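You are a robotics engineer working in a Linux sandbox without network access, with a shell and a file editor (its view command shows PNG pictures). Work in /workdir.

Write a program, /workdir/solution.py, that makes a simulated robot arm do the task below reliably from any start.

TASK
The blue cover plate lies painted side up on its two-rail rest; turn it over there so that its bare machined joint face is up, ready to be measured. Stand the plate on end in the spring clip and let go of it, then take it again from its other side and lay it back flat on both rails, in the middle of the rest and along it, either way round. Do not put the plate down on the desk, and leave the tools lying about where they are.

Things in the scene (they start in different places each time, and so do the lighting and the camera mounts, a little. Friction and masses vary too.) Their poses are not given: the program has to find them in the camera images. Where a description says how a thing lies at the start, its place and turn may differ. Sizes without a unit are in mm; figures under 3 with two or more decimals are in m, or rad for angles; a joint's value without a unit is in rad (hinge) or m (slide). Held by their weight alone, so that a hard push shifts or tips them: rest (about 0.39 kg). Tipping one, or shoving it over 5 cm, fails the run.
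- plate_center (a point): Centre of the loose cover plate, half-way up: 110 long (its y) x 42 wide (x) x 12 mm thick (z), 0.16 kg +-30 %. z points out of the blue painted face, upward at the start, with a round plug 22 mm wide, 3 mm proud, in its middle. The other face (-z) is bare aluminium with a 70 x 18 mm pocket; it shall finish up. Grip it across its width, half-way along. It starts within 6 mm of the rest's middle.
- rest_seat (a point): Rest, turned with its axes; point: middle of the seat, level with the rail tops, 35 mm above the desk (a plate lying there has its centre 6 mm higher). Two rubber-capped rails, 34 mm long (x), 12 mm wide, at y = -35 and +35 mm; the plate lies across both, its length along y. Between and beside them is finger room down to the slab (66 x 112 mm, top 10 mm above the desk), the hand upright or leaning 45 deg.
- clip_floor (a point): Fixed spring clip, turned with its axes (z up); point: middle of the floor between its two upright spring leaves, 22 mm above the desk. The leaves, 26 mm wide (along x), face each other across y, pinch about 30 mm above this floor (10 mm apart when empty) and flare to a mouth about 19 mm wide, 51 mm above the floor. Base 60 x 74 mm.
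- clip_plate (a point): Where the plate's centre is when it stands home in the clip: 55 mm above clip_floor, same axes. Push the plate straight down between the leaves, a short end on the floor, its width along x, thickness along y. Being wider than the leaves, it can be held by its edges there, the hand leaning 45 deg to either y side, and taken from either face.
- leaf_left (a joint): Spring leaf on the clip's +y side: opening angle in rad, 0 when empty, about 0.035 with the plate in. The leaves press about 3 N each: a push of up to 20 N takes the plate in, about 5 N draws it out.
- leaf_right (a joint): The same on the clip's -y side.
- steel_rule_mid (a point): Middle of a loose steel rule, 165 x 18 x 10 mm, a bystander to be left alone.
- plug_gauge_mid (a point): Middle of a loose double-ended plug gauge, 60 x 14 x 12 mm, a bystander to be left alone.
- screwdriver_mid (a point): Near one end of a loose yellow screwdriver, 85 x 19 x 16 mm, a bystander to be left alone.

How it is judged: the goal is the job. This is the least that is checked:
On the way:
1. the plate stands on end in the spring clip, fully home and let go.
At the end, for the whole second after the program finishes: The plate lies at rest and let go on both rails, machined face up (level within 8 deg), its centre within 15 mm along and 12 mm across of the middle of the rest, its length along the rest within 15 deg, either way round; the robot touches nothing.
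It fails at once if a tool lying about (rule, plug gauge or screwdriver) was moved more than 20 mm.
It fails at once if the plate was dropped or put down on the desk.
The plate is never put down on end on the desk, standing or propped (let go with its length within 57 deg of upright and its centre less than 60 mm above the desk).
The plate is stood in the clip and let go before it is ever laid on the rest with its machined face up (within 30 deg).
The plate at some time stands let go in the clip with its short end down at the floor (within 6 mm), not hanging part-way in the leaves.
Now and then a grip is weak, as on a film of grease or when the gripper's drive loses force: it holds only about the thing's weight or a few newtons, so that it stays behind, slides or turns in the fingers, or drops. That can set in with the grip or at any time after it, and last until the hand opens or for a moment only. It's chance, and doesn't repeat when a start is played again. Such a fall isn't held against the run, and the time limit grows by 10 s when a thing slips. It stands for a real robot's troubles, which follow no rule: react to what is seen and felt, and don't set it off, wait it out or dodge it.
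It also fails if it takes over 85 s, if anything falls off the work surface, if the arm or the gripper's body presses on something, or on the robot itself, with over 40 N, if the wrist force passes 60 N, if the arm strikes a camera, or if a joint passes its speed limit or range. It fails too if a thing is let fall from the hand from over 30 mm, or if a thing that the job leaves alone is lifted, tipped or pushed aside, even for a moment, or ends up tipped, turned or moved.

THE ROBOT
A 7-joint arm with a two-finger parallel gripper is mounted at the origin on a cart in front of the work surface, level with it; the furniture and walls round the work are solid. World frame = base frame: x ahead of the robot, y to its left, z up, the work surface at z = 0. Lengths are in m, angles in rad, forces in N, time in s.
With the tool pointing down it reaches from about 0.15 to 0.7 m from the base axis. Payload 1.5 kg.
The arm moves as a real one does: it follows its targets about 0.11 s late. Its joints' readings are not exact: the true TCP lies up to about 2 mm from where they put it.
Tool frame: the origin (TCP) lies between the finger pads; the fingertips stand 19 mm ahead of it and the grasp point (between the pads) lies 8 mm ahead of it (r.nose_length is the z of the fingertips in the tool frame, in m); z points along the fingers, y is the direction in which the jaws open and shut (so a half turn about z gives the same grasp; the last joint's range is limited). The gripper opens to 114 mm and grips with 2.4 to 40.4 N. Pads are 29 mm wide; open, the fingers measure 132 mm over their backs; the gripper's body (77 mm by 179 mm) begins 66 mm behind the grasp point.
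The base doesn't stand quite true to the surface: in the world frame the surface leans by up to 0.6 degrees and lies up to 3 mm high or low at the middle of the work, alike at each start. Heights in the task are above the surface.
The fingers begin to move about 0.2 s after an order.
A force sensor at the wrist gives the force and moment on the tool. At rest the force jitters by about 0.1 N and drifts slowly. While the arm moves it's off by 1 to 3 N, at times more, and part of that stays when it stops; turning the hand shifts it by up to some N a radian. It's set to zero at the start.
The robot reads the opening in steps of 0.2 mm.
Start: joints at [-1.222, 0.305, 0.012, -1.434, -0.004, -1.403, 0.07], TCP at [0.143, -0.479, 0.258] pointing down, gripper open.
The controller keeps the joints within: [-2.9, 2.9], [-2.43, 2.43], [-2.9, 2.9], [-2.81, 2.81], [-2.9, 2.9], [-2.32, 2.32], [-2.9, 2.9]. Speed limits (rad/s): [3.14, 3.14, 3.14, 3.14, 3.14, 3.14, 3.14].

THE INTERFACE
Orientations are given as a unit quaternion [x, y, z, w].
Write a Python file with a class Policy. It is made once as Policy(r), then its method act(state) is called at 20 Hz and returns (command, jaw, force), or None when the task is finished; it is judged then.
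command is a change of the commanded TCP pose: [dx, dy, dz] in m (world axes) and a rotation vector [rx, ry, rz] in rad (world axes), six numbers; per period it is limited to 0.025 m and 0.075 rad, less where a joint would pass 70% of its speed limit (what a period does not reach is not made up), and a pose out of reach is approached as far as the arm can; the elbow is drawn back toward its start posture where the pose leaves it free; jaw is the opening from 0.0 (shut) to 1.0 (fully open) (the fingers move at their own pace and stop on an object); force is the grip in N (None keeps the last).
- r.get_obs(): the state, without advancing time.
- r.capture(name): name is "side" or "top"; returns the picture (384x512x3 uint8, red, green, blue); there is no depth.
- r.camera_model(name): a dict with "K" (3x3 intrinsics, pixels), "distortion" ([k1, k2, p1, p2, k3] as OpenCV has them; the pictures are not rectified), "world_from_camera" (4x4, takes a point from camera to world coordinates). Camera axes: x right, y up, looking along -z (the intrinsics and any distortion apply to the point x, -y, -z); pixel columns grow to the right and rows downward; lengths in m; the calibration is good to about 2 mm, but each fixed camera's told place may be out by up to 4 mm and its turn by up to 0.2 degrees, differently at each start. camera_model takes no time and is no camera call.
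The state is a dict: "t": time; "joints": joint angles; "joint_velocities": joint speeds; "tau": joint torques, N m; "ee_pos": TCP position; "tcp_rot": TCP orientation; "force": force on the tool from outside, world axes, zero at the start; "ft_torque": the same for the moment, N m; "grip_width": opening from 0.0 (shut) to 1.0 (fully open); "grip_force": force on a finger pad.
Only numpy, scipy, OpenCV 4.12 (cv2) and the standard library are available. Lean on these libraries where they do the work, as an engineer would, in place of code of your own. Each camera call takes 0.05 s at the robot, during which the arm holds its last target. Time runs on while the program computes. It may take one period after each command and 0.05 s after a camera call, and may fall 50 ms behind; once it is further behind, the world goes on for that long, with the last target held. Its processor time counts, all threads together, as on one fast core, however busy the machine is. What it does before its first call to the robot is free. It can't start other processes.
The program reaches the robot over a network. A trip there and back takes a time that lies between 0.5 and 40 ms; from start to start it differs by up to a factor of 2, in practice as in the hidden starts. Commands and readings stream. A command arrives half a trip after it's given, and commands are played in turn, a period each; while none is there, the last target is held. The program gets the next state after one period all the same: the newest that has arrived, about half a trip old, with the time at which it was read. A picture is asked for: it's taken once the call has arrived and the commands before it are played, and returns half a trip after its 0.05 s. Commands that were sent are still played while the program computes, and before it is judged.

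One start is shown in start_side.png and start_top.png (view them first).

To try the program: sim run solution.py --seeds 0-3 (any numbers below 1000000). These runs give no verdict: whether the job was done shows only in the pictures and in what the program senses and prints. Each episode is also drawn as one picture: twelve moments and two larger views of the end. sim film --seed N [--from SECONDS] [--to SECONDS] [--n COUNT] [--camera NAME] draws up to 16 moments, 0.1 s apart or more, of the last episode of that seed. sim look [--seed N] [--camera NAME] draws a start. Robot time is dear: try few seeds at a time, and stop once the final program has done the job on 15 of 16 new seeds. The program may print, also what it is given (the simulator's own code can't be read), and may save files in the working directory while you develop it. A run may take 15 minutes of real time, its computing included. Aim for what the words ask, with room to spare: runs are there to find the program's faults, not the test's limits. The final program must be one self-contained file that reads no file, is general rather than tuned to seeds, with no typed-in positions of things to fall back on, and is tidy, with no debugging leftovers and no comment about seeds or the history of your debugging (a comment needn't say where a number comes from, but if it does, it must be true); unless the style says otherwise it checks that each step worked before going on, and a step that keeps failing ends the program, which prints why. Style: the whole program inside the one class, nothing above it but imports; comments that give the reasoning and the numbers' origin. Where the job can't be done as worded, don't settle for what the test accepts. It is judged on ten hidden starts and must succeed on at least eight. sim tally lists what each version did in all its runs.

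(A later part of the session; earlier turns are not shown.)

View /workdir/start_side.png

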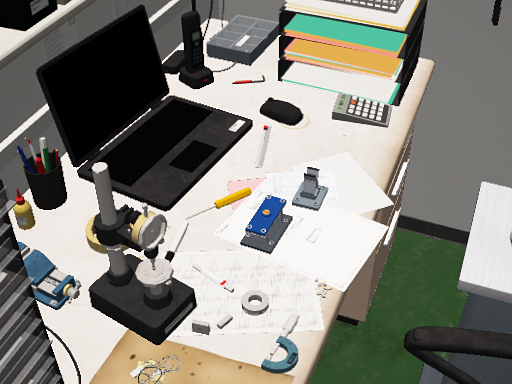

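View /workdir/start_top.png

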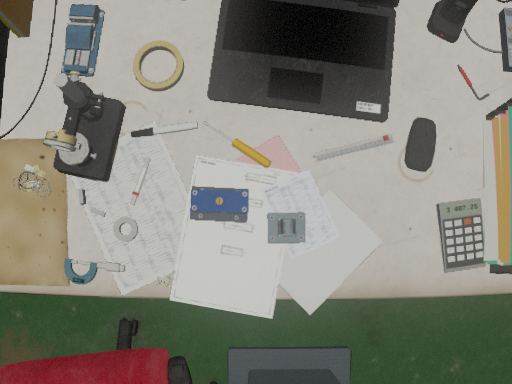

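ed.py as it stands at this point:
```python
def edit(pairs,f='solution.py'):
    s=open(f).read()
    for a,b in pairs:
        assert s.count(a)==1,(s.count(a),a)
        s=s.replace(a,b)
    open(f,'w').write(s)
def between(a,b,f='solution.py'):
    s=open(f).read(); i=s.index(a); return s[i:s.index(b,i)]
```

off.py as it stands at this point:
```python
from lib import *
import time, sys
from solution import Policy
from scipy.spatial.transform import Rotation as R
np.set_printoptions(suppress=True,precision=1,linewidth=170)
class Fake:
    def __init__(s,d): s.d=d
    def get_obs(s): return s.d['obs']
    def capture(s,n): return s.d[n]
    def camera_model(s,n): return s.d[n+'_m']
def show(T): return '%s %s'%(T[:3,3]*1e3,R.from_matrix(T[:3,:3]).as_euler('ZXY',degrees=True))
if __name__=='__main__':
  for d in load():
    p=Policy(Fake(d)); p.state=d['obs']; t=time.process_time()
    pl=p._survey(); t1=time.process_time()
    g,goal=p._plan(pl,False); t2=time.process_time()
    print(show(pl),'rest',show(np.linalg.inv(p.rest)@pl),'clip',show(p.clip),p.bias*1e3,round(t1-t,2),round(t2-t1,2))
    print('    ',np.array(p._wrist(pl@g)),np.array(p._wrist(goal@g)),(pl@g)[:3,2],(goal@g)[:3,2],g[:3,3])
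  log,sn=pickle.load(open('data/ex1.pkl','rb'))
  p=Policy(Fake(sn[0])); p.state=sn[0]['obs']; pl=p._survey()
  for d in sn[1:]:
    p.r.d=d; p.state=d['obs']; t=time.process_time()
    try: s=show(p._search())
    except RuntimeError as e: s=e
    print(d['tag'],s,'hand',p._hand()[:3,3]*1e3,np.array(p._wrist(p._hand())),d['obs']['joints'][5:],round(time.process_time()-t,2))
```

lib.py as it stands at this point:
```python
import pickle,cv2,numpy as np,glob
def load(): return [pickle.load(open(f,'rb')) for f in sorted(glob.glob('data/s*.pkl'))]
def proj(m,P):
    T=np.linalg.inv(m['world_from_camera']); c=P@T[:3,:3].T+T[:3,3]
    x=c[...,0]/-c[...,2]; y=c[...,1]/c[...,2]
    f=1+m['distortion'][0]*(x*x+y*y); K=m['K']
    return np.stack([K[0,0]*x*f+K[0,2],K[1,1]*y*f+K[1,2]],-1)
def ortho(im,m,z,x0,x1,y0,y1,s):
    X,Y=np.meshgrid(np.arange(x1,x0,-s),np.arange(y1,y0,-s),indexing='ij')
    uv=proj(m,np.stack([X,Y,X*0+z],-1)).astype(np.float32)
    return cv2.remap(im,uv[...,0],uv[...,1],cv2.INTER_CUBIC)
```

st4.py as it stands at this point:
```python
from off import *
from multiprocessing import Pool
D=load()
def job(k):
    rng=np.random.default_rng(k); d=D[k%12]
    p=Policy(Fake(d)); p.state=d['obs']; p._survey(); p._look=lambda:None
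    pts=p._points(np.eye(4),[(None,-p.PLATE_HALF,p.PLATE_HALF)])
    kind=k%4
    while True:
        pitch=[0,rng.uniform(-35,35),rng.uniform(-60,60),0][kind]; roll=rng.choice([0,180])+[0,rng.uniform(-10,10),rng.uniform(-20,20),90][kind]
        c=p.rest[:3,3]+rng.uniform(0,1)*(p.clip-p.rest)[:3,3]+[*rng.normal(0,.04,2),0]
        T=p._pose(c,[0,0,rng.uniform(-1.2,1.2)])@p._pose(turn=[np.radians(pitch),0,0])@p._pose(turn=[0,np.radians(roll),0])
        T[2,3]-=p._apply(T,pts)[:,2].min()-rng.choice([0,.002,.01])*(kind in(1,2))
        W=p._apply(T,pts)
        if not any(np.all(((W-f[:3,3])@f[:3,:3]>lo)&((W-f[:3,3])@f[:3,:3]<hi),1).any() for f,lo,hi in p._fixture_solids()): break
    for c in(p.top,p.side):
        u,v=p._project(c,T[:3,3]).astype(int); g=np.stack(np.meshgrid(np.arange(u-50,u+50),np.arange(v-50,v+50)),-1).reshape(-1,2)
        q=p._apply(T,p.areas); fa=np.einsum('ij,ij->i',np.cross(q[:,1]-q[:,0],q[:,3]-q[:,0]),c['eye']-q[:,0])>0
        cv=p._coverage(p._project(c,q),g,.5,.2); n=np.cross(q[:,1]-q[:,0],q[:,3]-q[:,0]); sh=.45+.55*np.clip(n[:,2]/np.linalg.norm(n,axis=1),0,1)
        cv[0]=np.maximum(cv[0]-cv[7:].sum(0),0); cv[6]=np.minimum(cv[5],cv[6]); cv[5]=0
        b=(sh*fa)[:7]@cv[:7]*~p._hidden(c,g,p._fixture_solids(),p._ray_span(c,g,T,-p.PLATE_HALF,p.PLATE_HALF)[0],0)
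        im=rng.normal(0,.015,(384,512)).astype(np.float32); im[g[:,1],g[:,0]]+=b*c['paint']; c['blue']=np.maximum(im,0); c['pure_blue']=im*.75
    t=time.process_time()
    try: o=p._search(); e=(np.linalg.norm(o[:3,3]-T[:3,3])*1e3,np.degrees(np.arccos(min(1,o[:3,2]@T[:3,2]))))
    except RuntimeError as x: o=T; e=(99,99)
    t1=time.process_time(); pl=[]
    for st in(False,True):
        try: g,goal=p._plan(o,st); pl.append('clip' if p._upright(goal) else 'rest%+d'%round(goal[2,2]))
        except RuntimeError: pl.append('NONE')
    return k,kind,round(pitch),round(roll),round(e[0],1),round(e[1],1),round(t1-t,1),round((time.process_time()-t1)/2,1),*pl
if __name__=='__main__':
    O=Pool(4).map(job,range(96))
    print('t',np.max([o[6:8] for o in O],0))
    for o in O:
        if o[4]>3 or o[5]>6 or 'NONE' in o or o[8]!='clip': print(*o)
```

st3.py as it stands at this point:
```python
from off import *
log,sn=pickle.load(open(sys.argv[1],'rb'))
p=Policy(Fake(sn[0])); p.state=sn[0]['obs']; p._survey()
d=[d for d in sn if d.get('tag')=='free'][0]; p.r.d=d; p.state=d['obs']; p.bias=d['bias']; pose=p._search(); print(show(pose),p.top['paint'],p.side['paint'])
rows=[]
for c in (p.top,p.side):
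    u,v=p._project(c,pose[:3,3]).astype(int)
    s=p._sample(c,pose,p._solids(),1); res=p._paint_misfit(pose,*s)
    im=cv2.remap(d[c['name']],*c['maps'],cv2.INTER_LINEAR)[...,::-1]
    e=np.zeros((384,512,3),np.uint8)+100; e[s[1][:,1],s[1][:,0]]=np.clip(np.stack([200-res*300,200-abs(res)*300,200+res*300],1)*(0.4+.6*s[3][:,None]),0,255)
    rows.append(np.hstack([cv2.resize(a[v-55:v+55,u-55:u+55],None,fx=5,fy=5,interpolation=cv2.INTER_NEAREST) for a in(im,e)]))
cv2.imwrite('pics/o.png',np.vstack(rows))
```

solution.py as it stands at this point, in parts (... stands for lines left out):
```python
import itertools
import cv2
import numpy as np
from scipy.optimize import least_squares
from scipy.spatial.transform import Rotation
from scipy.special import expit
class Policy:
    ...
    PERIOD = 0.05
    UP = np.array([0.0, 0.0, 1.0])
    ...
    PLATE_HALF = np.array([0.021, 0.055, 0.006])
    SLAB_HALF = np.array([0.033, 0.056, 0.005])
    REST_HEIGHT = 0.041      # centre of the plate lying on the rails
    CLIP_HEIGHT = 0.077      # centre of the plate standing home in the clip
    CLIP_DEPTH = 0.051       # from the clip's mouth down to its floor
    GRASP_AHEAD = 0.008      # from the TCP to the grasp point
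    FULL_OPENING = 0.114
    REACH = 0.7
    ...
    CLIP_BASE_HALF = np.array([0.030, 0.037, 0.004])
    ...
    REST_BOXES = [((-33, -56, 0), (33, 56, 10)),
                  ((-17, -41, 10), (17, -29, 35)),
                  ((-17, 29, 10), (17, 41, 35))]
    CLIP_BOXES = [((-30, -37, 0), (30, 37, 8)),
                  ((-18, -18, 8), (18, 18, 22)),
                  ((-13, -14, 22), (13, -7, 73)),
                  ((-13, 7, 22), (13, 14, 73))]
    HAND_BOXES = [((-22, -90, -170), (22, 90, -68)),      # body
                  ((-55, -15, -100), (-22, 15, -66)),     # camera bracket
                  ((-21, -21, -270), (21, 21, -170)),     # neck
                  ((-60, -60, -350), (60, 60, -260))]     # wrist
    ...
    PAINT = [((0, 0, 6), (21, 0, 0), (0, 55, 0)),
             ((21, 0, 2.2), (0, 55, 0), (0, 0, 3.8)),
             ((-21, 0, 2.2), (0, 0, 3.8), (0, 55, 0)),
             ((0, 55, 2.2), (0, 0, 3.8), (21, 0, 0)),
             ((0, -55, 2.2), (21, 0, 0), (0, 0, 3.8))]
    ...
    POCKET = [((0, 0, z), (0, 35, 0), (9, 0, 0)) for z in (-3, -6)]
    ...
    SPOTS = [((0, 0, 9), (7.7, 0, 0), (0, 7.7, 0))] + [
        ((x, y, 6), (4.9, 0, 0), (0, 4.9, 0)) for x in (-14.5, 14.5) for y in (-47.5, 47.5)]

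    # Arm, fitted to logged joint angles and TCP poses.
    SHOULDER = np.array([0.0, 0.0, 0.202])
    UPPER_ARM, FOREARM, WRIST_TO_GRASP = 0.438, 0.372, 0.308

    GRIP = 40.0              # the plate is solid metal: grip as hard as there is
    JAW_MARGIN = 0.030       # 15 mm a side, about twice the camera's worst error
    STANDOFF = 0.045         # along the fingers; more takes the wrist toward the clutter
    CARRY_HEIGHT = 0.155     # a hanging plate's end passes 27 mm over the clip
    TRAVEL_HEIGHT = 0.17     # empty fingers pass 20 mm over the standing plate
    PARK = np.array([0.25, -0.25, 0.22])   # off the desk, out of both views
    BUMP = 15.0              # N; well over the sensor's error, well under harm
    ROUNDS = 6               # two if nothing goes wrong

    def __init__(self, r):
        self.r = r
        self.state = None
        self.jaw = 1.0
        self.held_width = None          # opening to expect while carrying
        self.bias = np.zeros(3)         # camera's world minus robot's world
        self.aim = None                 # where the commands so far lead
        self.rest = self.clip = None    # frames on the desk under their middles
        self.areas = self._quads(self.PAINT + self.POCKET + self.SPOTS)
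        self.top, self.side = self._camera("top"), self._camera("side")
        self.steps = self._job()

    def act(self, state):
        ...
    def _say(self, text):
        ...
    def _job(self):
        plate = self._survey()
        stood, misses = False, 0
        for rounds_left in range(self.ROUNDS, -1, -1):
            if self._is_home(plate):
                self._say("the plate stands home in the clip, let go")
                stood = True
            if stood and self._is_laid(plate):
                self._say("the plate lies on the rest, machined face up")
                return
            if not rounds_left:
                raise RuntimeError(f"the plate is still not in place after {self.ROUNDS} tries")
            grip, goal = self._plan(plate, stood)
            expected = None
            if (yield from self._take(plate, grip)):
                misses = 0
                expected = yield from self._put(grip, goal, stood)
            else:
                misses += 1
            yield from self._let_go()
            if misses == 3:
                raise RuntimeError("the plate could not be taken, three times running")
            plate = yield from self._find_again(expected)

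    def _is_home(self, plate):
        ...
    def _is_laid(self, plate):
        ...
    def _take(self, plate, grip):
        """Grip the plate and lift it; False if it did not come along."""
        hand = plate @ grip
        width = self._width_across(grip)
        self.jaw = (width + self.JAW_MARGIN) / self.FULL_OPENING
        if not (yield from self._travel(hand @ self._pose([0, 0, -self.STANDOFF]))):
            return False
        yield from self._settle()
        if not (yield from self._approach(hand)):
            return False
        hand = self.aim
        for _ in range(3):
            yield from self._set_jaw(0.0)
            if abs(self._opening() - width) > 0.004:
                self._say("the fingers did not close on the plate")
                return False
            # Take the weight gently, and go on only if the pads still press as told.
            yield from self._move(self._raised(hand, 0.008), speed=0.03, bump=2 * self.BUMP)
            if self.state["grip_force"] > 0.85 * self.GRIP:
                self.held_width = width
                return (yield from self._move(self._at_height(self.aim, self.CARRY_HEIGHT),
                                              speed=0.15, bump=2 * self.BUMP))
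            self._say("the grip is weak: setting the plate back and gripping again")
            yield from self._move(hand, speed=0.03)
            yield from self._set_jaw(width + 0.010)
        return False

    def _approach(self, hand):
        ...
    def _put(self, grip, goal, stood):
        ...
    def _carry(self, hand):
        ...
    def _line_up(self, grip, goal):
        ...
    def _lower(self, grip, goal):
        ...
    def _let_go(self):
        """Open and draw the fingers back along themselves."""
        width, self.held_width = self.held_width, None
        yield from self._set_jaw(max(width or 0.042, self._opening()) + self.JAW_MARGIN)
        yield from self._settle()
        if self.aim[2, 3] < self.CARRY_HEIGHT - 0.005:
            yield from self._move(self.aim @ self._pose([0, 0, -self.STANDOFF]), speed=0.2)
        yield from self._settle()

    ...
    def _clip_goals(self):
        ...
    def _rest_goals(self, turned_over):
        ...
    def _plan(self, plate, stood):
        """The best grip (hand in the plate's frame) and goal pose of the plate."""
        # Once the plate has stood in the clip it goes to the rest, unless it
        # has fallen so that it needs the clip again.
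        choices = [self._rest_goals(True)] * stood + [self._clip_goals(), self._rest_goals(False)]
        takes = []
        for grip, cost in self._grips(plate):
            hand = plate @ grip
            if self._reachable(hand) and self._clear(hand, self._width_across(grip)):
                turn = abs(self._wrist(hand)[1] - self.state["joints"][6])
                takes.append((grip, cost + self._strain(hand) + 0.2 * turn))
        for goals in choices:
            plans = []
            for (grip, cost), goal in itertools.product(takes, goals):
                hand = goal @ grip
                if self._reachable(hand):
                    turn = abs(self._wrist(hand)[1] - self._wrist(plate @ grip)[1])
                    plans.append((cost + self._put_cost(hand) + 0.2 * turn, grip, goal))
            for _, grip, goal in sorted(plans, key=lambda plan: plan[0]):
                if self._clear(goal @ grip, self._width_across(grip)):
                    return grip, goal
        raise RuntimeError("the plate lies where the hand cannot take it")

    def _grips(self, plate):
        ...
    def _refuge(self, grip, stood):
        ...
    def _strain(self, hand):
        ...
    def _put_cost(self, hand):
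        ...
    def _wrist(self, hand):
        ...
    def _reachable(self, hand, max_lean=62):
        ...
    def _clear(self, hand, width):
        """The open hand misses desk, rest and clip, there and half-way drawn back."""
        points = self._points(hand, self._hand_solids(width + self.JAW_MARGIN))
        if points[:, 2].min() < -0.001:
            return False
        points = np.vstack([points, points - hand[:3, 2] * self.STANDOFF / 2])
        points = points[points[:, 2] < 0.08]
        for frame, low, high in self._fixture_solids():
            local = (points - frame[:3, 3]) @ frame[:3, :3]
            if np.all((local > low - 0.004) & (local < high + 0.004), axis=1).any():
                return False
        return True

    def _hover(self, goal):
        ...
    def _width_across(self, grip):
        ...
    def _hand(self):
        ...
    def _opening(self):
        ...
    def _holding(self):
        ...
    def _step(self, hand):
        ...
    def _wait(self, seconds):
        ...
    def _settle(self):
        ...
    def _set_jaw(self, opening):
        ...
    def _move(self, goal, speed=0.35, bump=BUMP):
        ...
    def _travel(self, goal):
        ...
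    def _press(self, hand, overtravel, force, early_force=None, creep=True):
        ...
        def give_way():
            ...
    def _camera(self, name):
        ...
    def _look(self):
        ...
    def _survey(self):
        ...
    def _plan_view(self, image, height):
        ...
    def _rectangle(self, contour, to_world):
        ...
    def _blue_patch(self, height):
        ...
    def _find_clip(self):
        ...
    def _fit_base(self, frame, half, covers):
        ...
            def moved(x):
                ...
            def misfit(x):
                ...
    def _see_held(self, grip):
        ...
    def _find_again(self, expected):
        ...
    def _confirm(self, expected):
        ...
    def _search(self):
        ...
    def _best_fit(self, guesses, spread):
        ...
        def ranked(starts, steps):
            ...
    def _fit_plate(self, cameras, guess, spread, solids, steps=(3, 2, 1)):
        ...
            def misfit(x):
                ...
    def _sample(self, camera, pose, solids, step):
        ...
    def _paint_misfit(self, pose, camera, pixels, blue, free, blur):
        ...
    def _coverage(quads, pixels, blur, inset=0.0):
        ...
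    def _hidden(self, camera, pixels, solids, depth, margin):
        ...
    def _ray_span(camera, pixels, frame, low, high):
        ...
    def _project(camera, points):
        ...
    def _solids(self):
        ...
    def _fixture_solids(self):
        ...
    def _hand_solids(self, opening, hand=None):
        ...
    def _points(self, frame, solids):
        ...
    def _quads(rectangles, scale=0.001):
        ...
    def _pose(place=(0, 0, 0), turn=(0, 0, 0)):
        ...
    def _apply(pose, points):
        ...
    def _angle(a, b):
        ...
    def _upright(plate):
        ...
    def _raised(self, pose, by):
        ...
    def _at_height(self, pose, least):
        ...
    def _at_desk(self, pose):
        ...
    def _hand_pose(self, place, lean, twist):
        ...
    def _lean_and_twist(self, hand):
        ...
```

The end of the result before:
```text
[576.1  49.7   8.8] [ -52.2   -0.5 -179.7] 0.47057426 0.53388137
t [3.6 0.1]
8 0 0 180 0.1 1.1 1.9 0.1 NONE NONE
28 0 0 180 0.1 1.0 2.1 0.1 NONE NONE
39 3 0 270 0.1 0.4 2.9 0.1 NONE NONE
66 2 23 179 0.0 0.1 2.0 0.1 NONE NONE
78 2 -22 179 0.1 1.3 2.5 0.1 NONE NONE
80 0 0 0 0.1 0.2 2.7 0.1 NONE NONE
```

```bash
cd /workdir; export OMP_NUM_THREADS=1 OPENBLAS_NUM_THREADS=1; python3 - <<'E'
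from ed import *
edit([
("    JAW_MARGIN = 0.030       # 15 mm a side, about twice the camera's worst error\n",
"    # Opening beyond the plate: 15 mm a side is well over the cameras' error;\n    # 6 mm a side is for a plate that has fallen close beside rest or clip.\n    JAW_MARGINS = (0.030, 0.012)\n"),
("        self.jaw = 1.0\n","        self.jaw = 1.0\n        self.jaw_margin = self.JAW_MARGINS[0]\n"),
("self.jaw = (width + self.JAW_MARGIN)","self.jaw = (width + self.jaw_margin)"),
("max(width or 0.042, self._opening()) + self.JAW_MARGIN)","max(width or 0.042, self._opening()) + self.jaw_margin)"),
("self._hand_solids(width + self.JAW_MARGIN)","self._hand_solids(width + self.jaw_margin)"),
('''            grip, goal = self._plan(plate, stood)
''','''            for self.jaw_margin in self.JAW_MARGINS:
                plan = self._plan(plate, stood)
                if plan:
                    break
            else:
                raise RuntimeError("the plate lies where the hand cannot take it")
            grip, goal = plan
'''),
('''                    return grip, goal
        raise RuntimeError("the plate lies where the hand cannot take it")
''','''                    return grip, goal
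        return None
'''),
("and goal pose of the plate.","and goal pose of the plate, or None."),
("(local > low - 0.004) & (local < high + 0.004)","(local > low - 0.003) & (local < high + 0.003)"),
])
edit([("try: g,goal=p._plan(o,st);","try: p.jaw_margin=.012; g,goal=p._plan(o,st);"),("except RuntimeError: pl","except TypeError: pl")],'st4.py')
E
python3 -W ignore st4.py; sed -n 1,440p solution.py
```

```text
t [3.3 0.1]
7 3 0 90 0.3 0.4 2.3 0.0 NONE NONE
28 0 0 180 0.1 1.0 2.1 0.1 NONE NONE
47 3 0 90 0.2 0.4 2.3 0.1 NONE NONE
71 3 0 90 0.0 0.1 2.2 0.0 NONE NONE
80 0 0 0 0.1 0.2 2.9 0.1 NONE NONE
import itertools

import cv2
import numpy as np
from scipy.optimize import least_squares
from scipy.spatial.transform import Rotation
from scipy.special import expit


class Policy:
    """Turns the cover plate over by way of the spring clip.

    The hand takes the plate leaning 45 deg and swings to 45 deg the other way,
    which stands the plate on end; a second such swing, begun from the plate's
    other face, lays it down turned over.

    The job is a loop: see where the plate is, plan one take-and-put, do it.
    A slip, a miss or a fall merely gives the next round another pose to start
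    from.  The steps are generators that yield one command per period.

    Poses are 4x4 matrices in m, in the world as the top camera sees it.  That
    camera may be out by more than the 3.5 mm of play in the clip's mouth, so
    the held plate is lined up with the clip by sight, where the error cancels.
    The hand's pose is that of its grasp point.
    """

    PERIOD = 0.05
    UP = np.array([0.0, 0.0, 1.0])

    # From the task's description.
    PLATE_HALF = np.array([0.021, 0.055, 0.006])
    SLAB_HALF = np.array([0.033, 0.056, 0.005])
    REST_HEIGHT = 0.041      # centre of the plate lying on the rails
    CLIP_HEIGHT = 0.077      # centre of the plate standing home in the clip
    CLIP_DEPTH = 0.051       # from the clip's mouth down to its floor
    GRASP_AHEAD = 0.008      # from the TCP to the grasp point
    FULL_OPENING = 0.114
    REACH = 0.7
    # The base's thickness is estimated from the pictures.
    CLIP_BASE_HALF = np.array([0.030, 0.037, 0.004])

    # Solids as (lowest corner, highest corner) in mm.  What the description
    # does not give was read off the pictures.
    REST_BOXES = [((-33, -56, 0), (33, 56, 10)),
                  ((-17, -41, 10), (17, -29, 35)),
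                  ((-17, 29, 10), (17, 41, 35))]
    CLIP_BOXES = [((-30, -37, 0), (30, 37, 8)),
                  ((-18, -18, 8), (18, 18, 22)),
                  ((-13, -14, 22), (13, -7, 73)),
                  ((-13, 7, 22), (13, 14, 73))]
    HAND_BOXES = [((-22, -90, -170), (22, 90, -68)),      # body
                  ((-55, -15, -100), (-22, 15, -66)),     # camera bracket
                  ((-21, -21, -270), (21, 21, -170)),     # neck
                  ((-60, -60, -350), (60, 60, -260))]     # wrist

    # The plate's looks, fitted to pictures of it, as rectangles (centre, half
    # side, half side) in mm whose sides' cross product points outward.  Blue:
    # the painted face, and the edges and ends to 7.6 mm from it.
    PAINT = [((0, 0, 6), (21, 0, 0), (0, 55, 0)),
             ((21, 0, 2.2), (0, 55, 0), (0, 0, 3.8)),
             ((-21, 0, 2.2), (0, 0, 3.8), (0, 55, 0)),
             ((0, 55, 2.2), (0, 0, 3.8), (21, 0, 0)),
             ((0, -55, 2.2), (21, 0, 0), (0, 0, 3.8))]
    # The pocket's floor is blue too, and is seen through the pocket's rim.
    POCKET = [((0, 0, z), (0, 35, 0), (9, 0, 0)) for z in (-3, -6)]
    # Bare spots in the painted face: the plug's brass and four bolt seats.
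    SPOTS = [((0, 0, 9), (7.7, 0, 0), (0, 7.7, 0))] + [
        ((x, y, 6), (4.9, 0, 0), (0, 4.9, 0)) for x in (-14.5, 14.5) for y in (-47.5, 47.5)]

    # Arm, fitted to logged joint angles and TCP poses.
    SHOULDER = np.array([0.0, 0.0, 0.202])
    UPPER_ARM, FOREARM, WRIST_TO_GRASP = 0.438, 0.372, 0.308

    GRIP = 40.0              # the plate is solid metal: grip as hard as there is
    # Opening beyond the plate: 15 mm a side is well over the cameras' error;
    # 6 mm a side is for a plate that has fallen close beside rest or clip.
    JAW_MARGINS = (0.030, 0.012)
    STANDOFF = 0.045         # along the fingers; more takes the wrist toward the clutter
    CARRY_HEIGHT = 0.155     # a hanging plate's end passes 27 mm over the clip
    TRAVEL_HEIGHT = 0.17     # empty fingers pass 20 mm over the standing plate
    PARK = np.array([0.25, -0.25, 0.22])   # off the desk, out of both views
    BUMP = 15.0              # N; well over the sensor's error, well under harm
    ROUNDS = 6               # two if nothing goes wrong

    def __init__(self, r):
        self.r = r
        self.state = None
        self.jaw = 1.0
        self.jaw_margin = self.JAW_MARGINS[0]
        self.held_width = None          # opening to expect while carrying
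        self.bias = np.zeros(3)         # camera's world minus robot's world
        self.aim = None                 # where the commands so far lead
        self.rest = self.clip = None    # frames on the desk under their middles
        self.areas = self._quads(self.PAINT + self.POCKET + self.SPOTS)
        self.top, self.side = self._camera("top"), self._camera("side")
        self.steps = self._job()

    def act(self, state):
        self.state = state
        try:
            command = next(self.steps)
        except StopIteration:
            return None
        except RuntimeError as why:
            print(f"Stopped: {why}")
            return None
        return command, self.jaw, self.GRIP

    def _say(self, text):
        print(f"{self.state['t']:5.1f} s: {text}")

    # ------------------------------------------------------------------ job

    def _job(self):
        plate = self._survey()
        stood, misses = False, 0
        for rounds_left in range(self.ROUNDS, -1, -1):
            if self._is_home(plate):
                self._say("the plate stands home in the clip, let go")
                stood = True
            if stood and self._is_laid(plate):
                self._say("the plate lies on the rest, machined face up")
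                return
            if not rounds_left:
                raise RuntimeError(f"the plate is still not in place after {self.ROUNDS} tries")
            for self.jaw_margin in self.JAW_MARGINS:
                plan = self._plan(plate, stood)
                if plan:
                    break
            else:
                raise RuntimeError("the plate lies where the hand cannot take it")
            grip, goal = plan
            expected = None
            if (yield from self._take(plate, grip)):
                misses = 0
                expected = yield from self._put(grip, goal, stood)
            else:
                misses += 1
            yield from self._let_go()
            if misses == 3:
                raise RuntimeError("the plate could not be taken, three times running")
            plate = yield from self._find_again(expected)

    def _is_home(self, plate):
        """Upright in the clip, its end within 3 mm of the floor."""
        local = np.linalg.inv(self.clip) @ plate
        x, y, z = local[:3, 3]
        return (abs(x) < 0.012 and abs(y) < 0.008 and z < self.CLIP_HEIGHT + 0.003
                and abs(local[2, 1]) > np.cos(np.radians(8)))

    def _is_laid(self, plate):
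        """Turned over on both rails, within about half of what is allowed."""
        local = np.linalg.inv(self.rest) @ plate
        x, y, z = local[:3, 3]
        return (abs(x) < 0.006 and abs(y) < 0.008 and abs(z - self.REST_HEIGHT) < 0.005
                and local[2, 2] < -np.cos(np.radians(6))
                and abs(local[1, 1]) > np.cos(np.radians(7)))

    def _take(self, plate, grip):
        """Grip the plate and lift it; False if it did not come along."""
        hand = plate @ grip
        width = self._width_across(grip)
        self.jaw = (width + self.jaw_margin) / self.FULL_OPENING
        if not (yield from self._travel(hand @ self._pose([0, 0, -self.STANDOFF]))):
            return False
        yield from self._settle()
        if not (yield from self._approach(hand)):
            return False
        hand = self.aim
        for _ in range(3):
            yield from self._set_jaw(0.0)
            if abs(self._opening() - width) > 0.004:
                self._say("the fingers did not close on the plate")
                return False
            # Take the weight gently, and go on only if the pads still press as told.
            yield from self._move(self._raised(hand, 0.008), speed=0.03, bump=2 * self.BUMP)
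            if self.state["grip_force"] > 0.85 * self.GRIP:
                self.held_width = width
                return (yield from self._move(self._at_height(self.aim, self.CARRY_HEIGHT),
                                              speed=0.15, bump=2 * self.BUMP))
            self._say("the grip is weak: setting the plate back and gripping again")
            yield from self._move(hand, speed=0.03)
            yield from self._set_jaw(width + 0.010)
        return False

    def _approach(self, hand):
        """Slide the open fingers round the plate; False if they are blocked."""
        lowest = self._points(hand, self._hand_solids(0.0)[-1:])[:, 2].min()
        if lowest > 0.008:
            done = yield from self._move(hand, speed=0.12)
            yield from self._settle()
            return done
        # A fallen plate leaves the fingertips next to no room, and the desk's
        # height is only known to 3 mm: feel for it.
        if not (yield from self._move(self._raised(hand, 0.010), speed=0.12)):
            return False
        yield from self._settle()
        yield from self._press(hand, overtravel=0.006, force=3.0)
        yield from self._settle()
        return (yield from self._move(self._raised(self.aim, 0.0015)))

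    def _put(self, grip, goal, stood):
        """Set the held plate down at goal; returns where it should be then, None if unknown."""
        for _ in range(2):
            if not (yield from self._carry(goal @ grip)):
                return None
            for _ in range(3):
                grip = yield from self._line_up(grip, goal)
                if grip is None:
                    return None
                if not self._reachable(goal @ grip, max_lean=75):
                    break
                gap = yield from self._lower(grip, goal)
                if gap is None:
                    self._say("no support felt: the plate has slid in the fingers")
                    return None
                if gap < 0.008:
                    return goal
                self._say("the plate met something too early: looking again")
                yield from self._move(self._raised(goal @ grip, self._hover(goal) + 0.01))
            else:
                raise RuntimeError("the plate is blocked on its way down")
            self._say("the plate has turned in the fingers: setting it down to take it anew")
            goal = self._refuge(grip, stood)
        raise RuntimeError("the plate keeps turning in the fingers")

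    def _carry(self, hand):
        """Take the held plate to above the given hand pose; False if it is lost."""
        # A plate that has slid hangs lower: after a bump, try once more, higher.
        for height in (self.CARRY_HEIGHT, self.CARRY_HEIGHT + 0.04):
            if ((yield from self._move(self._at_height(self.aim, height)))
                    and (yield from self._move(self._at_height(hand, height)))):
                return True
            if not self._holding():
                return False
        raise RuntimeError("the plate's way is blocked")

    def _line_up(self, grip, goal):
        """Bring the plate over goal by sight; returns the grip seen, None if lost."""
        hover = self._raised(goal, self._hover(goal))
        tolerance = 0.001 if self._upright(goal) else 0.002
        ends = np.array([[0, y, 0, 1] for y in (-0.055, 0.055)]).T
        for look in range(4):
            yield from self._settle()
            if not self._holding():
                return None
            plate = self._see_held(grip)
            change = np.linalg.inv(plate @ grip) @ self._hand()
            shift, turn = change[:3, 3], Rotation.from_matrix(change[:3, :3]).as_rotvec()
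            # A small change between two looks is pixel noise, not a slip: average.
            noise = look > 0 and np.linalg.norm(shift) < 0.003 and np.linalg.norm(turn) < np.radians(2.5)
            grip = grip @ (self._pose(shift / 2, turn / 2) if noise else change)
            miss = np.abs((self._hand() @ np.linalg.inv(grip) - hover) @ ends)
            if miss[:2].max() < tolerance and miss[2].max() < 0.003:
                break
            if not self._reachable(goal @ grip, max_lean=75):
                break
            # Straighten the plate before it comes down near the goal.
            target = hover @ grip
            if self._angle(target, self.aim) > np.radians(8):
                yield from self._move(self._at_height(target, target[2, 3] + 0.02))
            yield from self._move(target, speed=0.2)
        return grip

    def _lower(self, grip, goal):
        """Press the plate down; how far above goal it met support, None if nowhere."""
        hand = goal @ grip
        if self._upright(goal):
            # Until the end is 10 mm into the mouth, any real force is a leaf's tip.
            inside = self._raised(hand, self.CLIP_DEPTH - 0.010)
            felt = yield from self._press(inside, overtravel=0.0, force=10.0, creep=False)
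            if not felt:
                # The leaves may take 20 N; below their pinch, 10 N is the floor.
                felt = yield from self._press(hand, overtravel=0.007, force=10.0, early_force=25.0)
        else:
            felt = yield from self._press(hand, overtravel=0.006, force=4.0)
        return self._hand()[2, 3] - hand[2, 3] if felt else None

    def _let_go(self):
        """Open and draw the fingers back along themselves."""
        width, self.held_width = self.held_width, None
        yield from self._set_jaw(max(width or 0.042, self._opening()) + self.jaw_margin)
        yield from self._settle()
        if self.aim[2, 3] < self.CARRY_HEIGHT - 0.005:
            yield from self._move(self.aim @ self._pose([0, 0, -self.STANDOFF]), speed=0.2)
        yield from self._settle()

    # ------------------------------------------------------------- planning

    def _clip_goals(self):
        return [self.clip @ self._pose([0, 0, self.CLIP_HEIGHT], [0, 0, yaw])
                @ self._pose(turn=[pitch, 0, 0])
                for yaw in (0, np.pi) for pitch in (-np.pi / 2, np.pi / 2)]

    def _rest_goals(self, turned_over):
        return [self.rest @ self._pose([0, 0, self.REST_HEIGHT], [0, 0, yaw])
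                @ self._pose(turn=[0, np.pi * turned_over, 0]) for yaw in (0, np.pi)]

    def _plan(self, plate, stood):
        """The best grip (hand in the plate's frame) and goal pose of the plate, or None."""
        # Once the plate has stood in the clip it goes to the rest, unless it
        # has fallen so that it needs the clip again.
        choices = [self._rest_goals(True)] * stood + [self._clip_goals(), self._rest_goals(False)]
        takes = []
        for grip, cost in self._grips(plate):
            hand = plate @ grip
            if self._reachable(hand) and self._clear(hand, self._width_across(grip)):
                turn = abs(self._wrist(hand)[1] - self.state["joints"][6])
                takes.append((grip, cost + self._strain(hand) + 0.2 * turn))
        for goals in choices:
            plans = []
            for (grip, cost), goal in itertools.product(takes, goals):
                hand = goal @ grip
                if self._reachable(hand):
                    turn = abs(self._wrist(hand)[1] - self._wrist(plate @ grip)[1])
                    plans.append((cost + self._put_cost(hand) + 0.2 * turn, grip, goal))
            for _, grip, goal in sorted(plans, key=lambda plan: plan[0]):
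                if self._clear(goal @ grip, self._width_across(grip)):
                    return grip, goal
        return None

    def _grips(self, plate):
        """Grips to consider, each with a cost for departing from the usual one."""
        across_width = self._pose(turn=[0, 0, np.pi / 2])
        across_thickness = self._pose(turn=[np.pi / 2, 0, 0])
        if abs(plate[2, 0]) < 0.7:
            # Half-way along, across the width; higher or further along only
            # to get at a plate that has fallen.
            jaws, alongs = across_width, (0.0, -0.02, 0.02)
        else:
            # Fallen on its long edge: by its faces, clear of plug and leaves.
            jaws, alongs = across_thickness, (-0.03, 0.03)
        for along, rise in itertools.product(alongs, (0.0, 0.007, 0.014)):
            place = self._pose(np.array([0, along, 0]) + rise * plate[2, :3])
            for angle, flip in itertools.product(np.radians(range(0, 360, 15)), (0, np.pi)):
                grip = place @ jaws @ self._pose(turn=[0, angle, 0]) @ self._pose(turn=[0, 0, flip])
                # The plate's corners must stay ahead of the body, 66 mm back.
                if np.abs(grip[:3, 2]) @ self.PLATE_HALF + grip[:3, 2] @ grip[:3, 3] < 0.052:
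                    yield grip, 50 * (abs(along) + rise)

    def _refuge(self, grip, stood):
        """A place to set down a plate that is held too askew for its goal."""
        goals = self._clip_goals() + self._rest_goals(False) + self._rest_goals(True) * stood
        goals = [goal for goal in goals if self._reachable(goal @ grip, max_lean=75)]
        if not goals:
            raise RuntimeError("the plate is held so that it cannot be set down")
        return min(goals, key=lambda goal: self._put_cost(goal @ grip))

    def _strain(self, hand):
        """Prefers an upright hand, and the last joint away from its stops."""
        return 3 * np.arccos(np.clip(-hand[2, 2], -1, 1)) ** 2 + max(abs(self._wrist(hand)[1]) - 2.2, 0)

    def _put_cost(self, hand):
        """Also lets both cameras see the plate.

        For that the hand leans well over, away from the side camera, with its
        bracket (on its -x side) underneath.
        """
        toward_camera = self.side["eye"][:2] - hand[:2, 3]
        return (self._strain(hand) + 10.0 * (hand[2, 2] < -np.cos(np.radians(35)))
                + 1.5 * (hand[:2, 2] @ toward_camera < 0) + 0.3 * (hand[2, 0] < 0))

    def _wrist(self, hand):
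        """Joints 6 and 7 with the elbow up, to a few tenths of a radian."""
        span = hand[:3, 3] - self.WRIST_TO_GRASP * hand[:3, 2] - self.SHOULDER
        length = np.linalg.norm(span)
        cosine = (self.FOREARM ** 2 + length ** 2 - self.UPPER_ARM ** 2) / (2 * self.FOREARM * length)
        if cosine > 0.97:        # arm stretched out
            return np.pi, np.pi
        pitch = np.arccos(span[2] / length) + np.arccos(max(cosine, -1))
        forearm = Rotation.from_euler("ZY", [np.arctan2(span[1], span[0]), pitch]).as_matrix()
        wrist = forearm.T @ hand[:3, :3]
        return -np.arccos(wrist[2, 2]), np.arctan2(-wrist[2, 1], wrist[2, 0])

    def _reachable(self, hand, max_lean=62):
        if -hand[2, 2] < np.cos(np.radians(max_lean)):
            return False
        bend, roll = self._wrist(hand)
        return 0.2 < abs(bend) < 2.2 and abs(roll) < 2.8

    def _clear(self, hand, width):
        """The open hand misses desk, rest and clip, there and half-way drawn back."""
        points = self._points(hand, self._hand_solids(width + self.jaw_margin))
        if points[:, 2].min() < -0.001:
            return False
        points = np.vstack([points, points - hand[:3, 2] * self.STANDOFF / 2])
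        points = points[points[:, 2] < 0.08]
        for frame, low, high in self._fixture_solids():
            local = (points - frame[:3, 3]) @ frame[:3, :3]
            if np.all((local > low - 0.003) & (local < high + 0.003), axis=1).any():
                return False
        return True

    def _hover(self, goal):
        """Height over the goal for the last look: 10 mm over the mouth, 15 over the rails."""
        return self.CLIP_DEPTH + 0.010 if self._upright(goal) else 0.015

    def _width_across(self, grip):
        return 2 * self.PLATE_HALF[np.argmax(np.abs(grip[:3, 1]))]

    # --------------------------------------------------------------- motion

    def _hand(self):
        tcp = self._pose(self.state["ee_pos"] + self.bias,
                         Rotation.from_quat(self.state["tcp_rot"]).as_rotvec())
        return tcp @ self._pose([0, 0, self.GRASP_AHEAD])

    def _opening(self):
        return self.state["grip_width"] * self.FULL_OPENING

    def _holding(self):
        return self.held_width is not None and self._opening() > self.held_width - 0.006

    def _step(self, hand):
        """The command that takes the aim to the given hand pose."""
        shift = hand[:3, 3] - self.aim[:3, 3] - self.GRASP_AHEAD * (hand[:3, 2] - self.aim[:3, 2])
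        turn = Rotation.from_matrix(hand[:3, :3] @ self.aim[:3, :3].T).as_rotvec()
        self.aim = hand
        return np.concatenate([shift, turn])

    def _wait(self, seconds):
        for _ in range(round(seconds / self.PERIOD)):
            yield np.zeros(6)

    def _settle(self):
        """Let the arm catch up and come to rest, then aim from where it is."""
        yield from self._wait(0.2)
        for _ in range(8):
            before = self._hand()
            yield from self._wait(0.1)
            if np.linalg.norm(self._hand()[:3, 3] - before[:3, 3]) < 0.0005:
                break
        self.aim = self._hand()

    def _set_jaw(self, opening):
        self.jaw = opening / self.FULL_OPENING
        yield from self._wait(0.35)          # the fingers start 0.2 s late
        for _ in range(30):
            before = self._opening()
            yield from self._wait(0.1)
```

```bash
cd /workdir; export OMP_NUM_THREADS=1 OPENBLAS_NUM_THREADS=1; python3 - <<'E'
from ed import *
edit([
(between("            for self.jaw_margin in","            expected = None"),"            grip, goal = self._plan(plate, stood)\n"),
('''        """The best grip (hand in the plate's frame) and goal pose of the plate, or None."""
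''','''        """A grip (hand in the plate's frame) and a goal pose, with the jaws as wide as fits."""
        for margin in self.JAW_MARGINS:
            self.jaw_margin = margin
            plan = self._cheapest_plan(plate, stood)
            if plan:
                return plan
        raise RuntimeError("the plate lies where the hand cannot take it")

    def _cheapest_plan(self, plate, stood):
'''),
("max(width or 0.042, self._opening()) + self.jaw_margin)","max(width, self._opening()) + self.jaw_margin)"),
("width, self.held_width = self.held_width, None","width, self.held_width = self.held_width or 2 * self.PLATE_HALF[0], None"),
])
E
cat > st5.py <<'E'
from off import *
from collections import Counter
d=load()[0]; p=Policy(Fake(d)); p.state=dict(d['obs']); p._survey(); rng=np.random.default_rng(0); C=Counter()
for k in range(150):
    while True:
        a,b=rng.uniform([.40,-.1],[.57,.26],(2,2))
        if np.linalg.norm(a-b)>.125 and abs(a[1]-b[1])>.09: break
    p.rest,p.clip=(p._pose([*c,0],[0,0,np.radians(rng.uniform(-10,25))]) for c in(a,b))
    pl=p._raised(p.rest,.041); p.state['joints']=d['obs']['joints'].copy(); o=[]
    for st in(False,True):
        g,goal=p._plan(pl,st); h0,h1=pl@g,goal@g
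        o+=[round(np.degrees(np.arcsin(np.hypot(*h[:2,2])))*np.sign(h[1,2])) for h in(h0,h1)]+[round(np.linalg.norm(g[:3,3])*1e3),p.jaw_margin,bool(p._upright(goal)),bool(h1[2,0]>0)]
        p.state['joints'][6]=p._wrist(h1)[1]; pl=goal
    C[tuple(o)]+=1
for k,v in C.items(): print(k,v)
E
python3 -W ignore st5.py; python3 -m pyflakes solution.py 2>/dev/null; sim run solution.py --seeds 100-107
```

```text
(-45, 45, 0, 0.03, True, True, -45, 45, 0, 0.03, False, True) 139
(45, 45, 0, 0.03, True, False, -45, 45, 0, 0.03, False, True) 10
(-45, 45, 0, 0.03, True, True, -45, 45, 0, 0.03, False, False) 1
seed 100: ran (35.25 s, 2.13 s of it while the program computed)
  peaks (forces smoothed over 0.04 s; joint_speed as a share of its limit): {'wrist_N': 9.99, 'joint_speed': 0.45}
  printed:
     18.5 s: the plate stands home in the clip, let go
     33.9 s: the plate lies on the rest, machined face up
seed 101: ran (37.19 s, 2.75 s of it while the program computed)
  peaks (forces smoothed over 0.04 s; joint_speed as a share of its limit): {'wrist_N': 11.11, 'joint_speed': 0.44}
  printed:
     20.8 s: the plate stands home in the clip, let go
     35.8 s: the plate lies on the rest, machined face up
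seed 102: ran (35.43 s, 1.98 s of it while the program computed)
  peaks (forces smoothed over 0.04 s; joint_speed as a share of its limit): {'wrist_N': 10.87, 'joint_speed': 0.48}
  printed:
     18.8 s: the plate stands home in the clip, let go
     34.0 s: the plate lies on the rest, machined face up
seed 103: ran (36.23 s, 2.31 s of it while the program computed)
  peaks (forces smoothed over 0.04 s; joint_speed as a share of its limit): {'wrist_N': 11.67, 'joint_speed': 0.54}
  printed:
     19.2 s: the plate stands home in the clip, let go
     34.9 s: the plate lies on the rest, machined face up
seed 104: ran (35.07 s, 2.3 s of it while the program computed)
  peaks (forces smoothed over 0.04 s; joint_speed as a share of its limit): {'wrist_N': 10.34, 'joint_speed': 0.51}
  printed:
     18.9 s: the plate stands home in the clip, let go
     33.7 s: the plate lies on the rest, machined face up
seed 105: ran (36.39 s, 1.97 s of it while the program computed)
  peaks (forces smoothed over 0.04 s; joint_speed as a share of its limit): {'wrist_N': 12.49, 'joint_speed': 0.51}
  printed:
      7.5 s: the grip is weak: setting the plate back and gripping again
     20.1 s: the plate stands home in the clip, let go
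     35.0 s: the plate lies on the rest, machined face up
seed 106: ran (34.23 s, 1.99 s of it while the program computed)
  peaks (forces smoothed over 0.04 s; joint_speed as a share of its limit): {'wrist_N': 10.69, 'joint_speed': 0.5}
  printed:
     18.2 s: the plate stands home in the clip, let go
     32.9 s: the plate lies on the rest, machined face up
seed 107: ran (33.82 s, 1.96 s of it while the program computed)
  peaks (forces smoothed over 0.04 s; joint_speed as a share of its limit): {'wrist_N': 9.79, 'joint_speed': 0.58}
  printed:
     17.7 s: the plate stands home in the clip, let go
     32.4 s: the plate lies on the rest, machined face up
seed 100 drawn, picture: /workdir/pics/film_49_100.png
seed 101 drawn, picture: /workdir/pics/film_49_101.png
seed 102 drawn, picture: /workdir/pics/film_49_102.png
seed 103 drawn, picture: /workdir/pics/film_49_103.png
seed 104 drawn, picture: /workdir/pics/film_49_104.png
seed 105 drawn, picture: /workdir/pics/film_49_105.png
seed 106 drawn, picture: /workdir/pics/film_49_106.png
seed 107 drawn, picture: /workdir/pics/film_49_107.png
8 run
```

```bash
cd /workdir; sim run solution.py --seeds 108-115 | grep -v drawn; python3 - <<'E'
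import cv2,glob,numpy as np
T=[];S=[]
for s in range(100,116):
    im=cv2.imread(glob.glob(f'pics/film_*_{s}.png')[0])
    a=im[675+130:675+370,160:460].copy(); cv2.putText(a,str(s),(3,16),0,.6,(0,0,255),2)
    T.append(np.hstack([a,im[675+130:675+370,840:1040]]))
    S.append(cv2.resize(np.hstack([im[225+60:225+160,600+125:600+215],im[225+60:225+160,900+125:900+215]]),None,fx=2,fy=2,interpolation=cv2.INTER_CUBIC))
cv2.imwrite('pics/o.png',np.vstack([np.hstack(T[i*4:i*4+4]) for i in range(4)]))
cv2.imwrite('pics/o2.png',np.vstack([np.hstack(S[i*4:i*4+4]) for i in range(4)]))
E
sim tally
```

View /workdir/pics/o.png

View /workdir/pics/o2.png

```text
seed 108: ran (34.59 s, 1.93 s of it while the program computed)
  peaks (forces smoothed over 0.04 s; joint_speed as a share of its limit): {'wrist_N': 10.01, 'joint_speed': 0.57}
  printed:
     17.8 s: the plate stands home in the clip, let go
     33.2 s: the plate lies on the rest, machined face up
seed 109: ran (36.16 s, 2.77 s of it while the program computed)
  peaks (forces smoothed over 0.04 s; joint_speed as a share of its limit): {'wrist_N': 11.12, 'joint_speed': 0.56}
  printed:
     20.2 s: the plate stands home in the clip, let go
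     34.8 s: the plate lies on the rest, machined face up
seed 110: ran (34.68 s, 2.02 s of it while the program computed)
  peaks (forces smoothed over 0.04 s; joint_speed as a share of its limit): {'wrist_N': 10.94, 'joint_speed': 0.55}
  printed:
     18.3 s: the plate stands home in the clip, let go
     33.3 s: the plate lies on the rest, machined face up
seed 111: ran (39.44 s, 2.52 s of it while the program computed)
  peaks (forces smoothed over 0.04 s; joint_speed as a share of its limit): {'wrist_N': 10.79, 'joint_speed': 0.53}
  printed:
     21.2 s: the plate stands home in the clip, let go
     26.8 s: the grip is weak: setting the plate back and gripping again
     38.1 s: the plate lies on the rest, machined face up
seed 112: ran (35.91 s, 2.04 s of it while the program computed)
  peaks (forces smoothed over 0.04 s; joint_speed as a share of its limit): {'wrist_N': 10.42, 'joint_speed': 0.58}
  printed:
      7.4 s: the grip is weak: setting the plate back and gripping again
     20.1 s: the plate stands home in the clip, let go
     34.5 s: the plate lies on the rest, machined face up
seed 113: ran (34.93 s, 2.08 s of it while the program computed)
  peaks (forces smoothed over 0.04 s; joint_speed as a share of its limit): {'wrist_N': 11.87, 'joint_speed': 0.43}
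  printed:
     18.7 s: the plate stands home in the clip, let go
     33.5 s: the plate lies on the rest, machined face up
seed 114: ran (36.48 s, 1.99 s of it while the program computed)
  peaks (forces smoothed over 0.04 s; joint_speed as a share of its limit): {'wrist_N': 10.84, 'joint_speed': 0.41}
  printed:
     18.4 s: the plate stands home in the clip, let go
     24.0 s: the grip is weak: setting the plate back and gripping again
     35.1 s: the plate lies on the rest, machined face up
seed 115: ran (34.17 s, 2.83 s of it while the program computed)
  peaks (forces smoothed over 0.04 s; joint_speed as a share of its limit): {'wrist_N': 11.58, 'joint_speed': 0.53}
  printed:
     18.4 s: the plate stands home in the clip, let go
     32.8 s: the plate lies on the rest, machined face up
8 run
versions 1-6: 30 runs
version 7, dbg_b.py: 1 runs, on seeds 21; peak wrist force 10 N, highest fall 84 mm, largest shift of a thing to be left alone 0 mm
version 8, dbg_c.py: 1 runs, on seeds 22; peak wrist force 7 N, highest fall 0 mm, largest shift of a thing to be left alone 0 mm
version 9, dbg_a.py: 1 runs, on seeds 22; peak wrist force 11 N, highest fall 0 mm, largest shift of a thing to be left alone 0 mm
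version 10, dbg_b.py: 1 runs, on seeds 23; peak wrist force 12 N, highest fall 76 mm, largest shift of a thing to be left alone 0 mm
version 11, dbg_c.py: 1 runs, on seeds 24; peak wrist force 11 N, highest fall 71 mm, largest shift of a thing to be left alone 0 mm
version 12, dbg_d.py: 1 runs, on seeds 25; peak wrist force 10 N, highest fall 77 mm, largest shift of a thing to be left alone 0 mm
version 13, dbg_a.py: 1 runs, on seeds 26; peak wrist force 11 N, highest fall 1 mm, largest shift of a thing to be left alone 0 mm
version 14, dbg_b.py: 1 runs, on seeds 27; peak wrist force 12 N, highest fall 0 mm, largest shift of a thing to be left alone 0 mm
version 15, dbg_c.py: 1 runs, on seeds 28; peak wrist force 12 N, highest fall 0 mm, largest shift of a thing to be left alone 0 mm
version 16, dbg_a.py: 1 runs, on seeds 27; peak wrist force 2 N, highest fall 78 mm, largest shift of a thing to be left alone 29 mm
version 17, dbg_b.py: 1 runs, on seeds 29; peak wrist force 10 N, highest fall 72 mm, largest shift of a thing to be left alone 0 mm
version 18, solution.py as it stands: 16 runs, on seeds 100-115; peak wrist force 12 N, highest fall 0 mm, largest shift of a thing to be left alone 0 mm
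```

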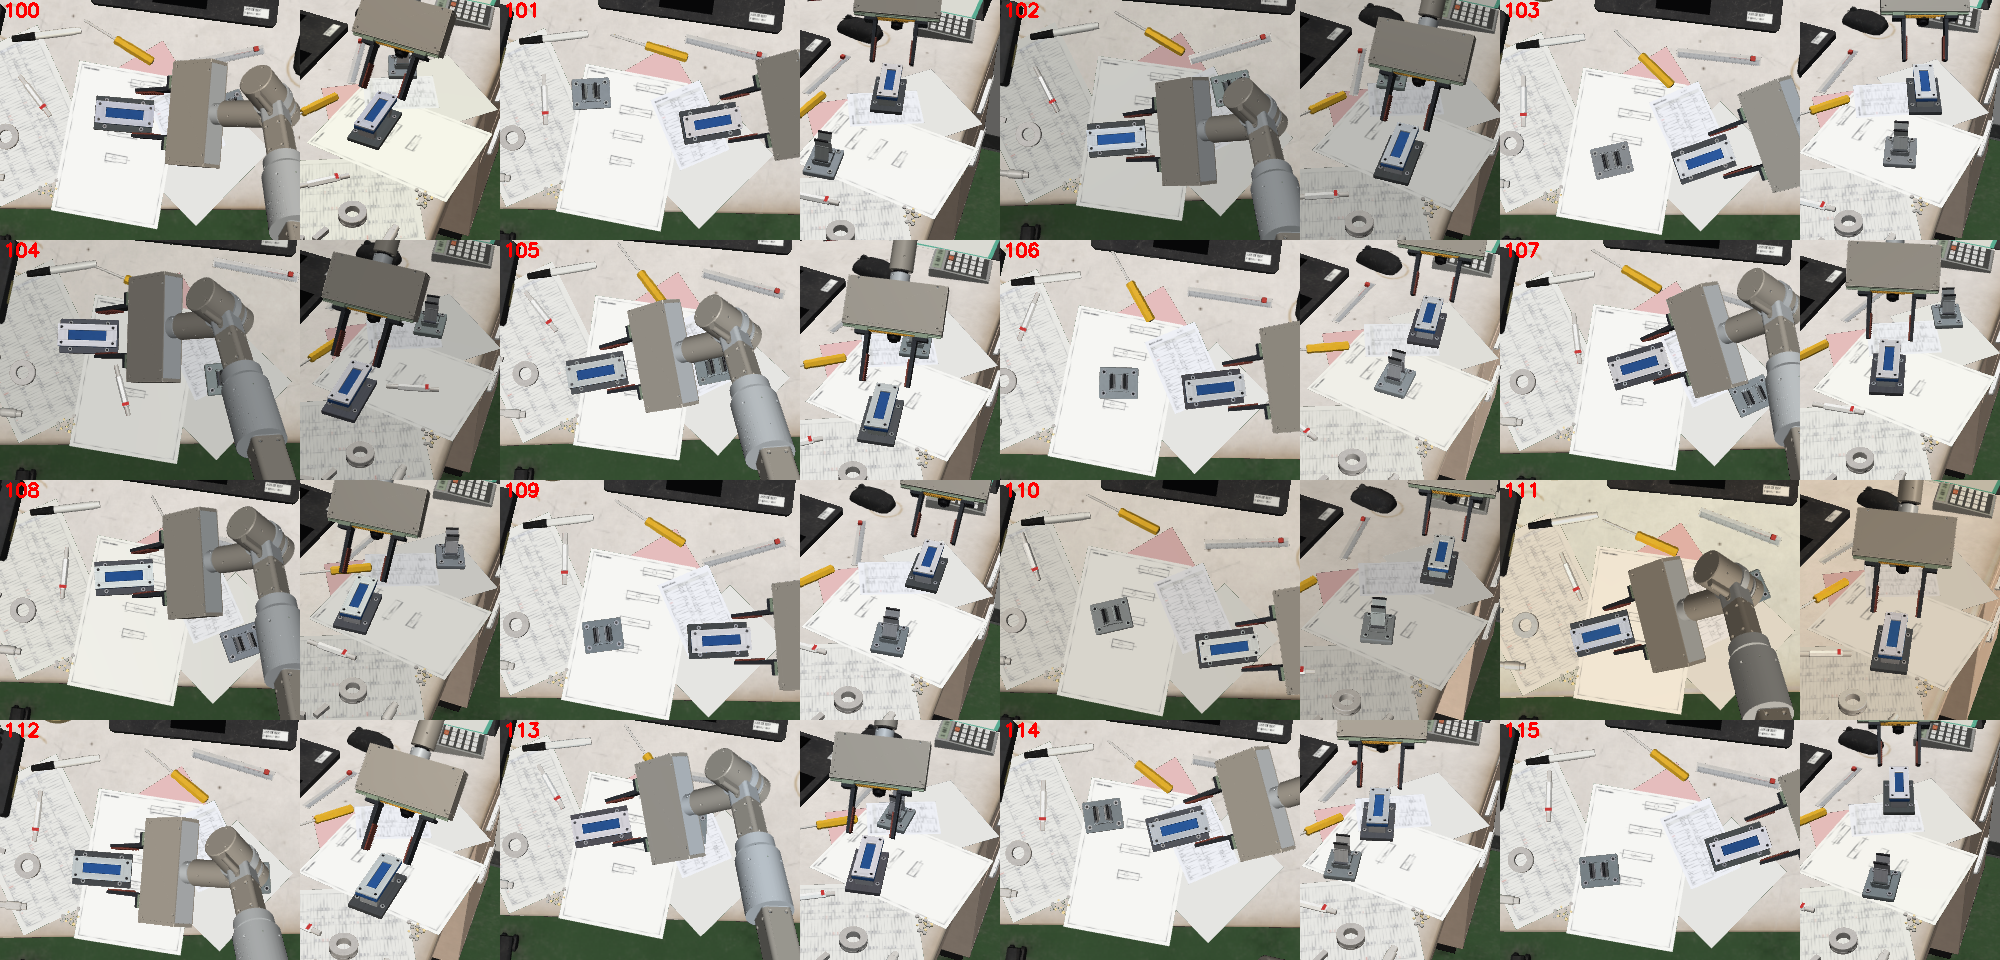

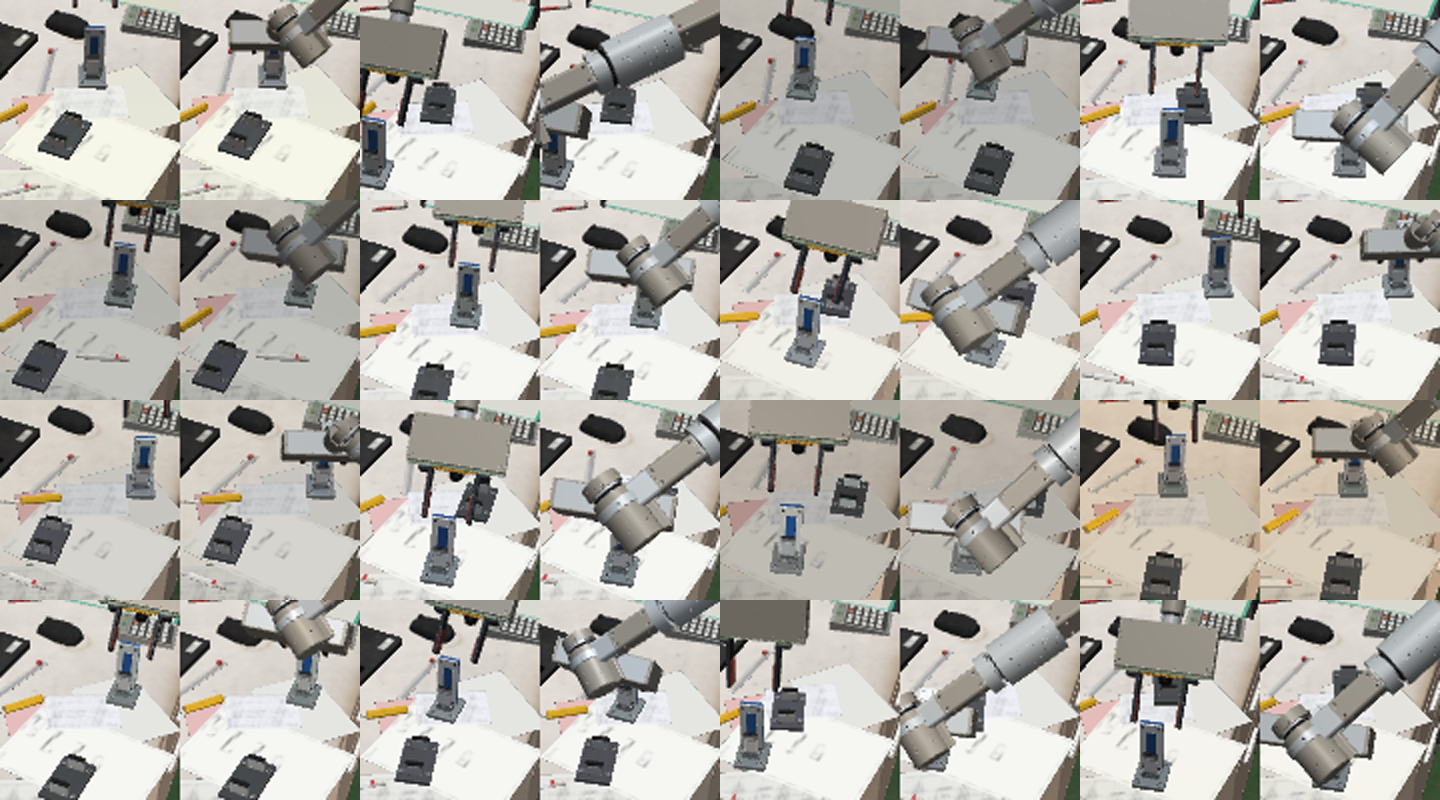

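```bash
cd /workdir; python3 - <<'E'
from lib import *
log,sn=pickle.load(open('runs/r024.pkl','rb'))
for d in (sn[0],sn[1],sn[-1]):
    im=d['top'].astype(int); m=(im[...,0]-im[...,2]>110)&(im[...,1]-im[...,2]>80); m[:100]=0; m[185:]=0; m[:,:220]=0; m[:,380:]=0
    print(round(d['obs']['t'],1),'screwdriver px',np.argwhere(m).mean(0).round(1))
E
mkdir -p dev; mv dbg*.py ex?.py st*.py cal.py ov.py off.py tr.py v.py lib.py ed.py grab.py keep.py *.sh out*.txt data runs dev/; ls; grep -n -i "seed\|debug\|open(" solution.py
```

```text
0.1 screwdriver px [134.4 276.8]
14.4 screwdriver px [126.3 275.7]
80.6 screwdriver px [126.3 275.8]
dev
pics
solution.py
start_side.png
start_top.png
```

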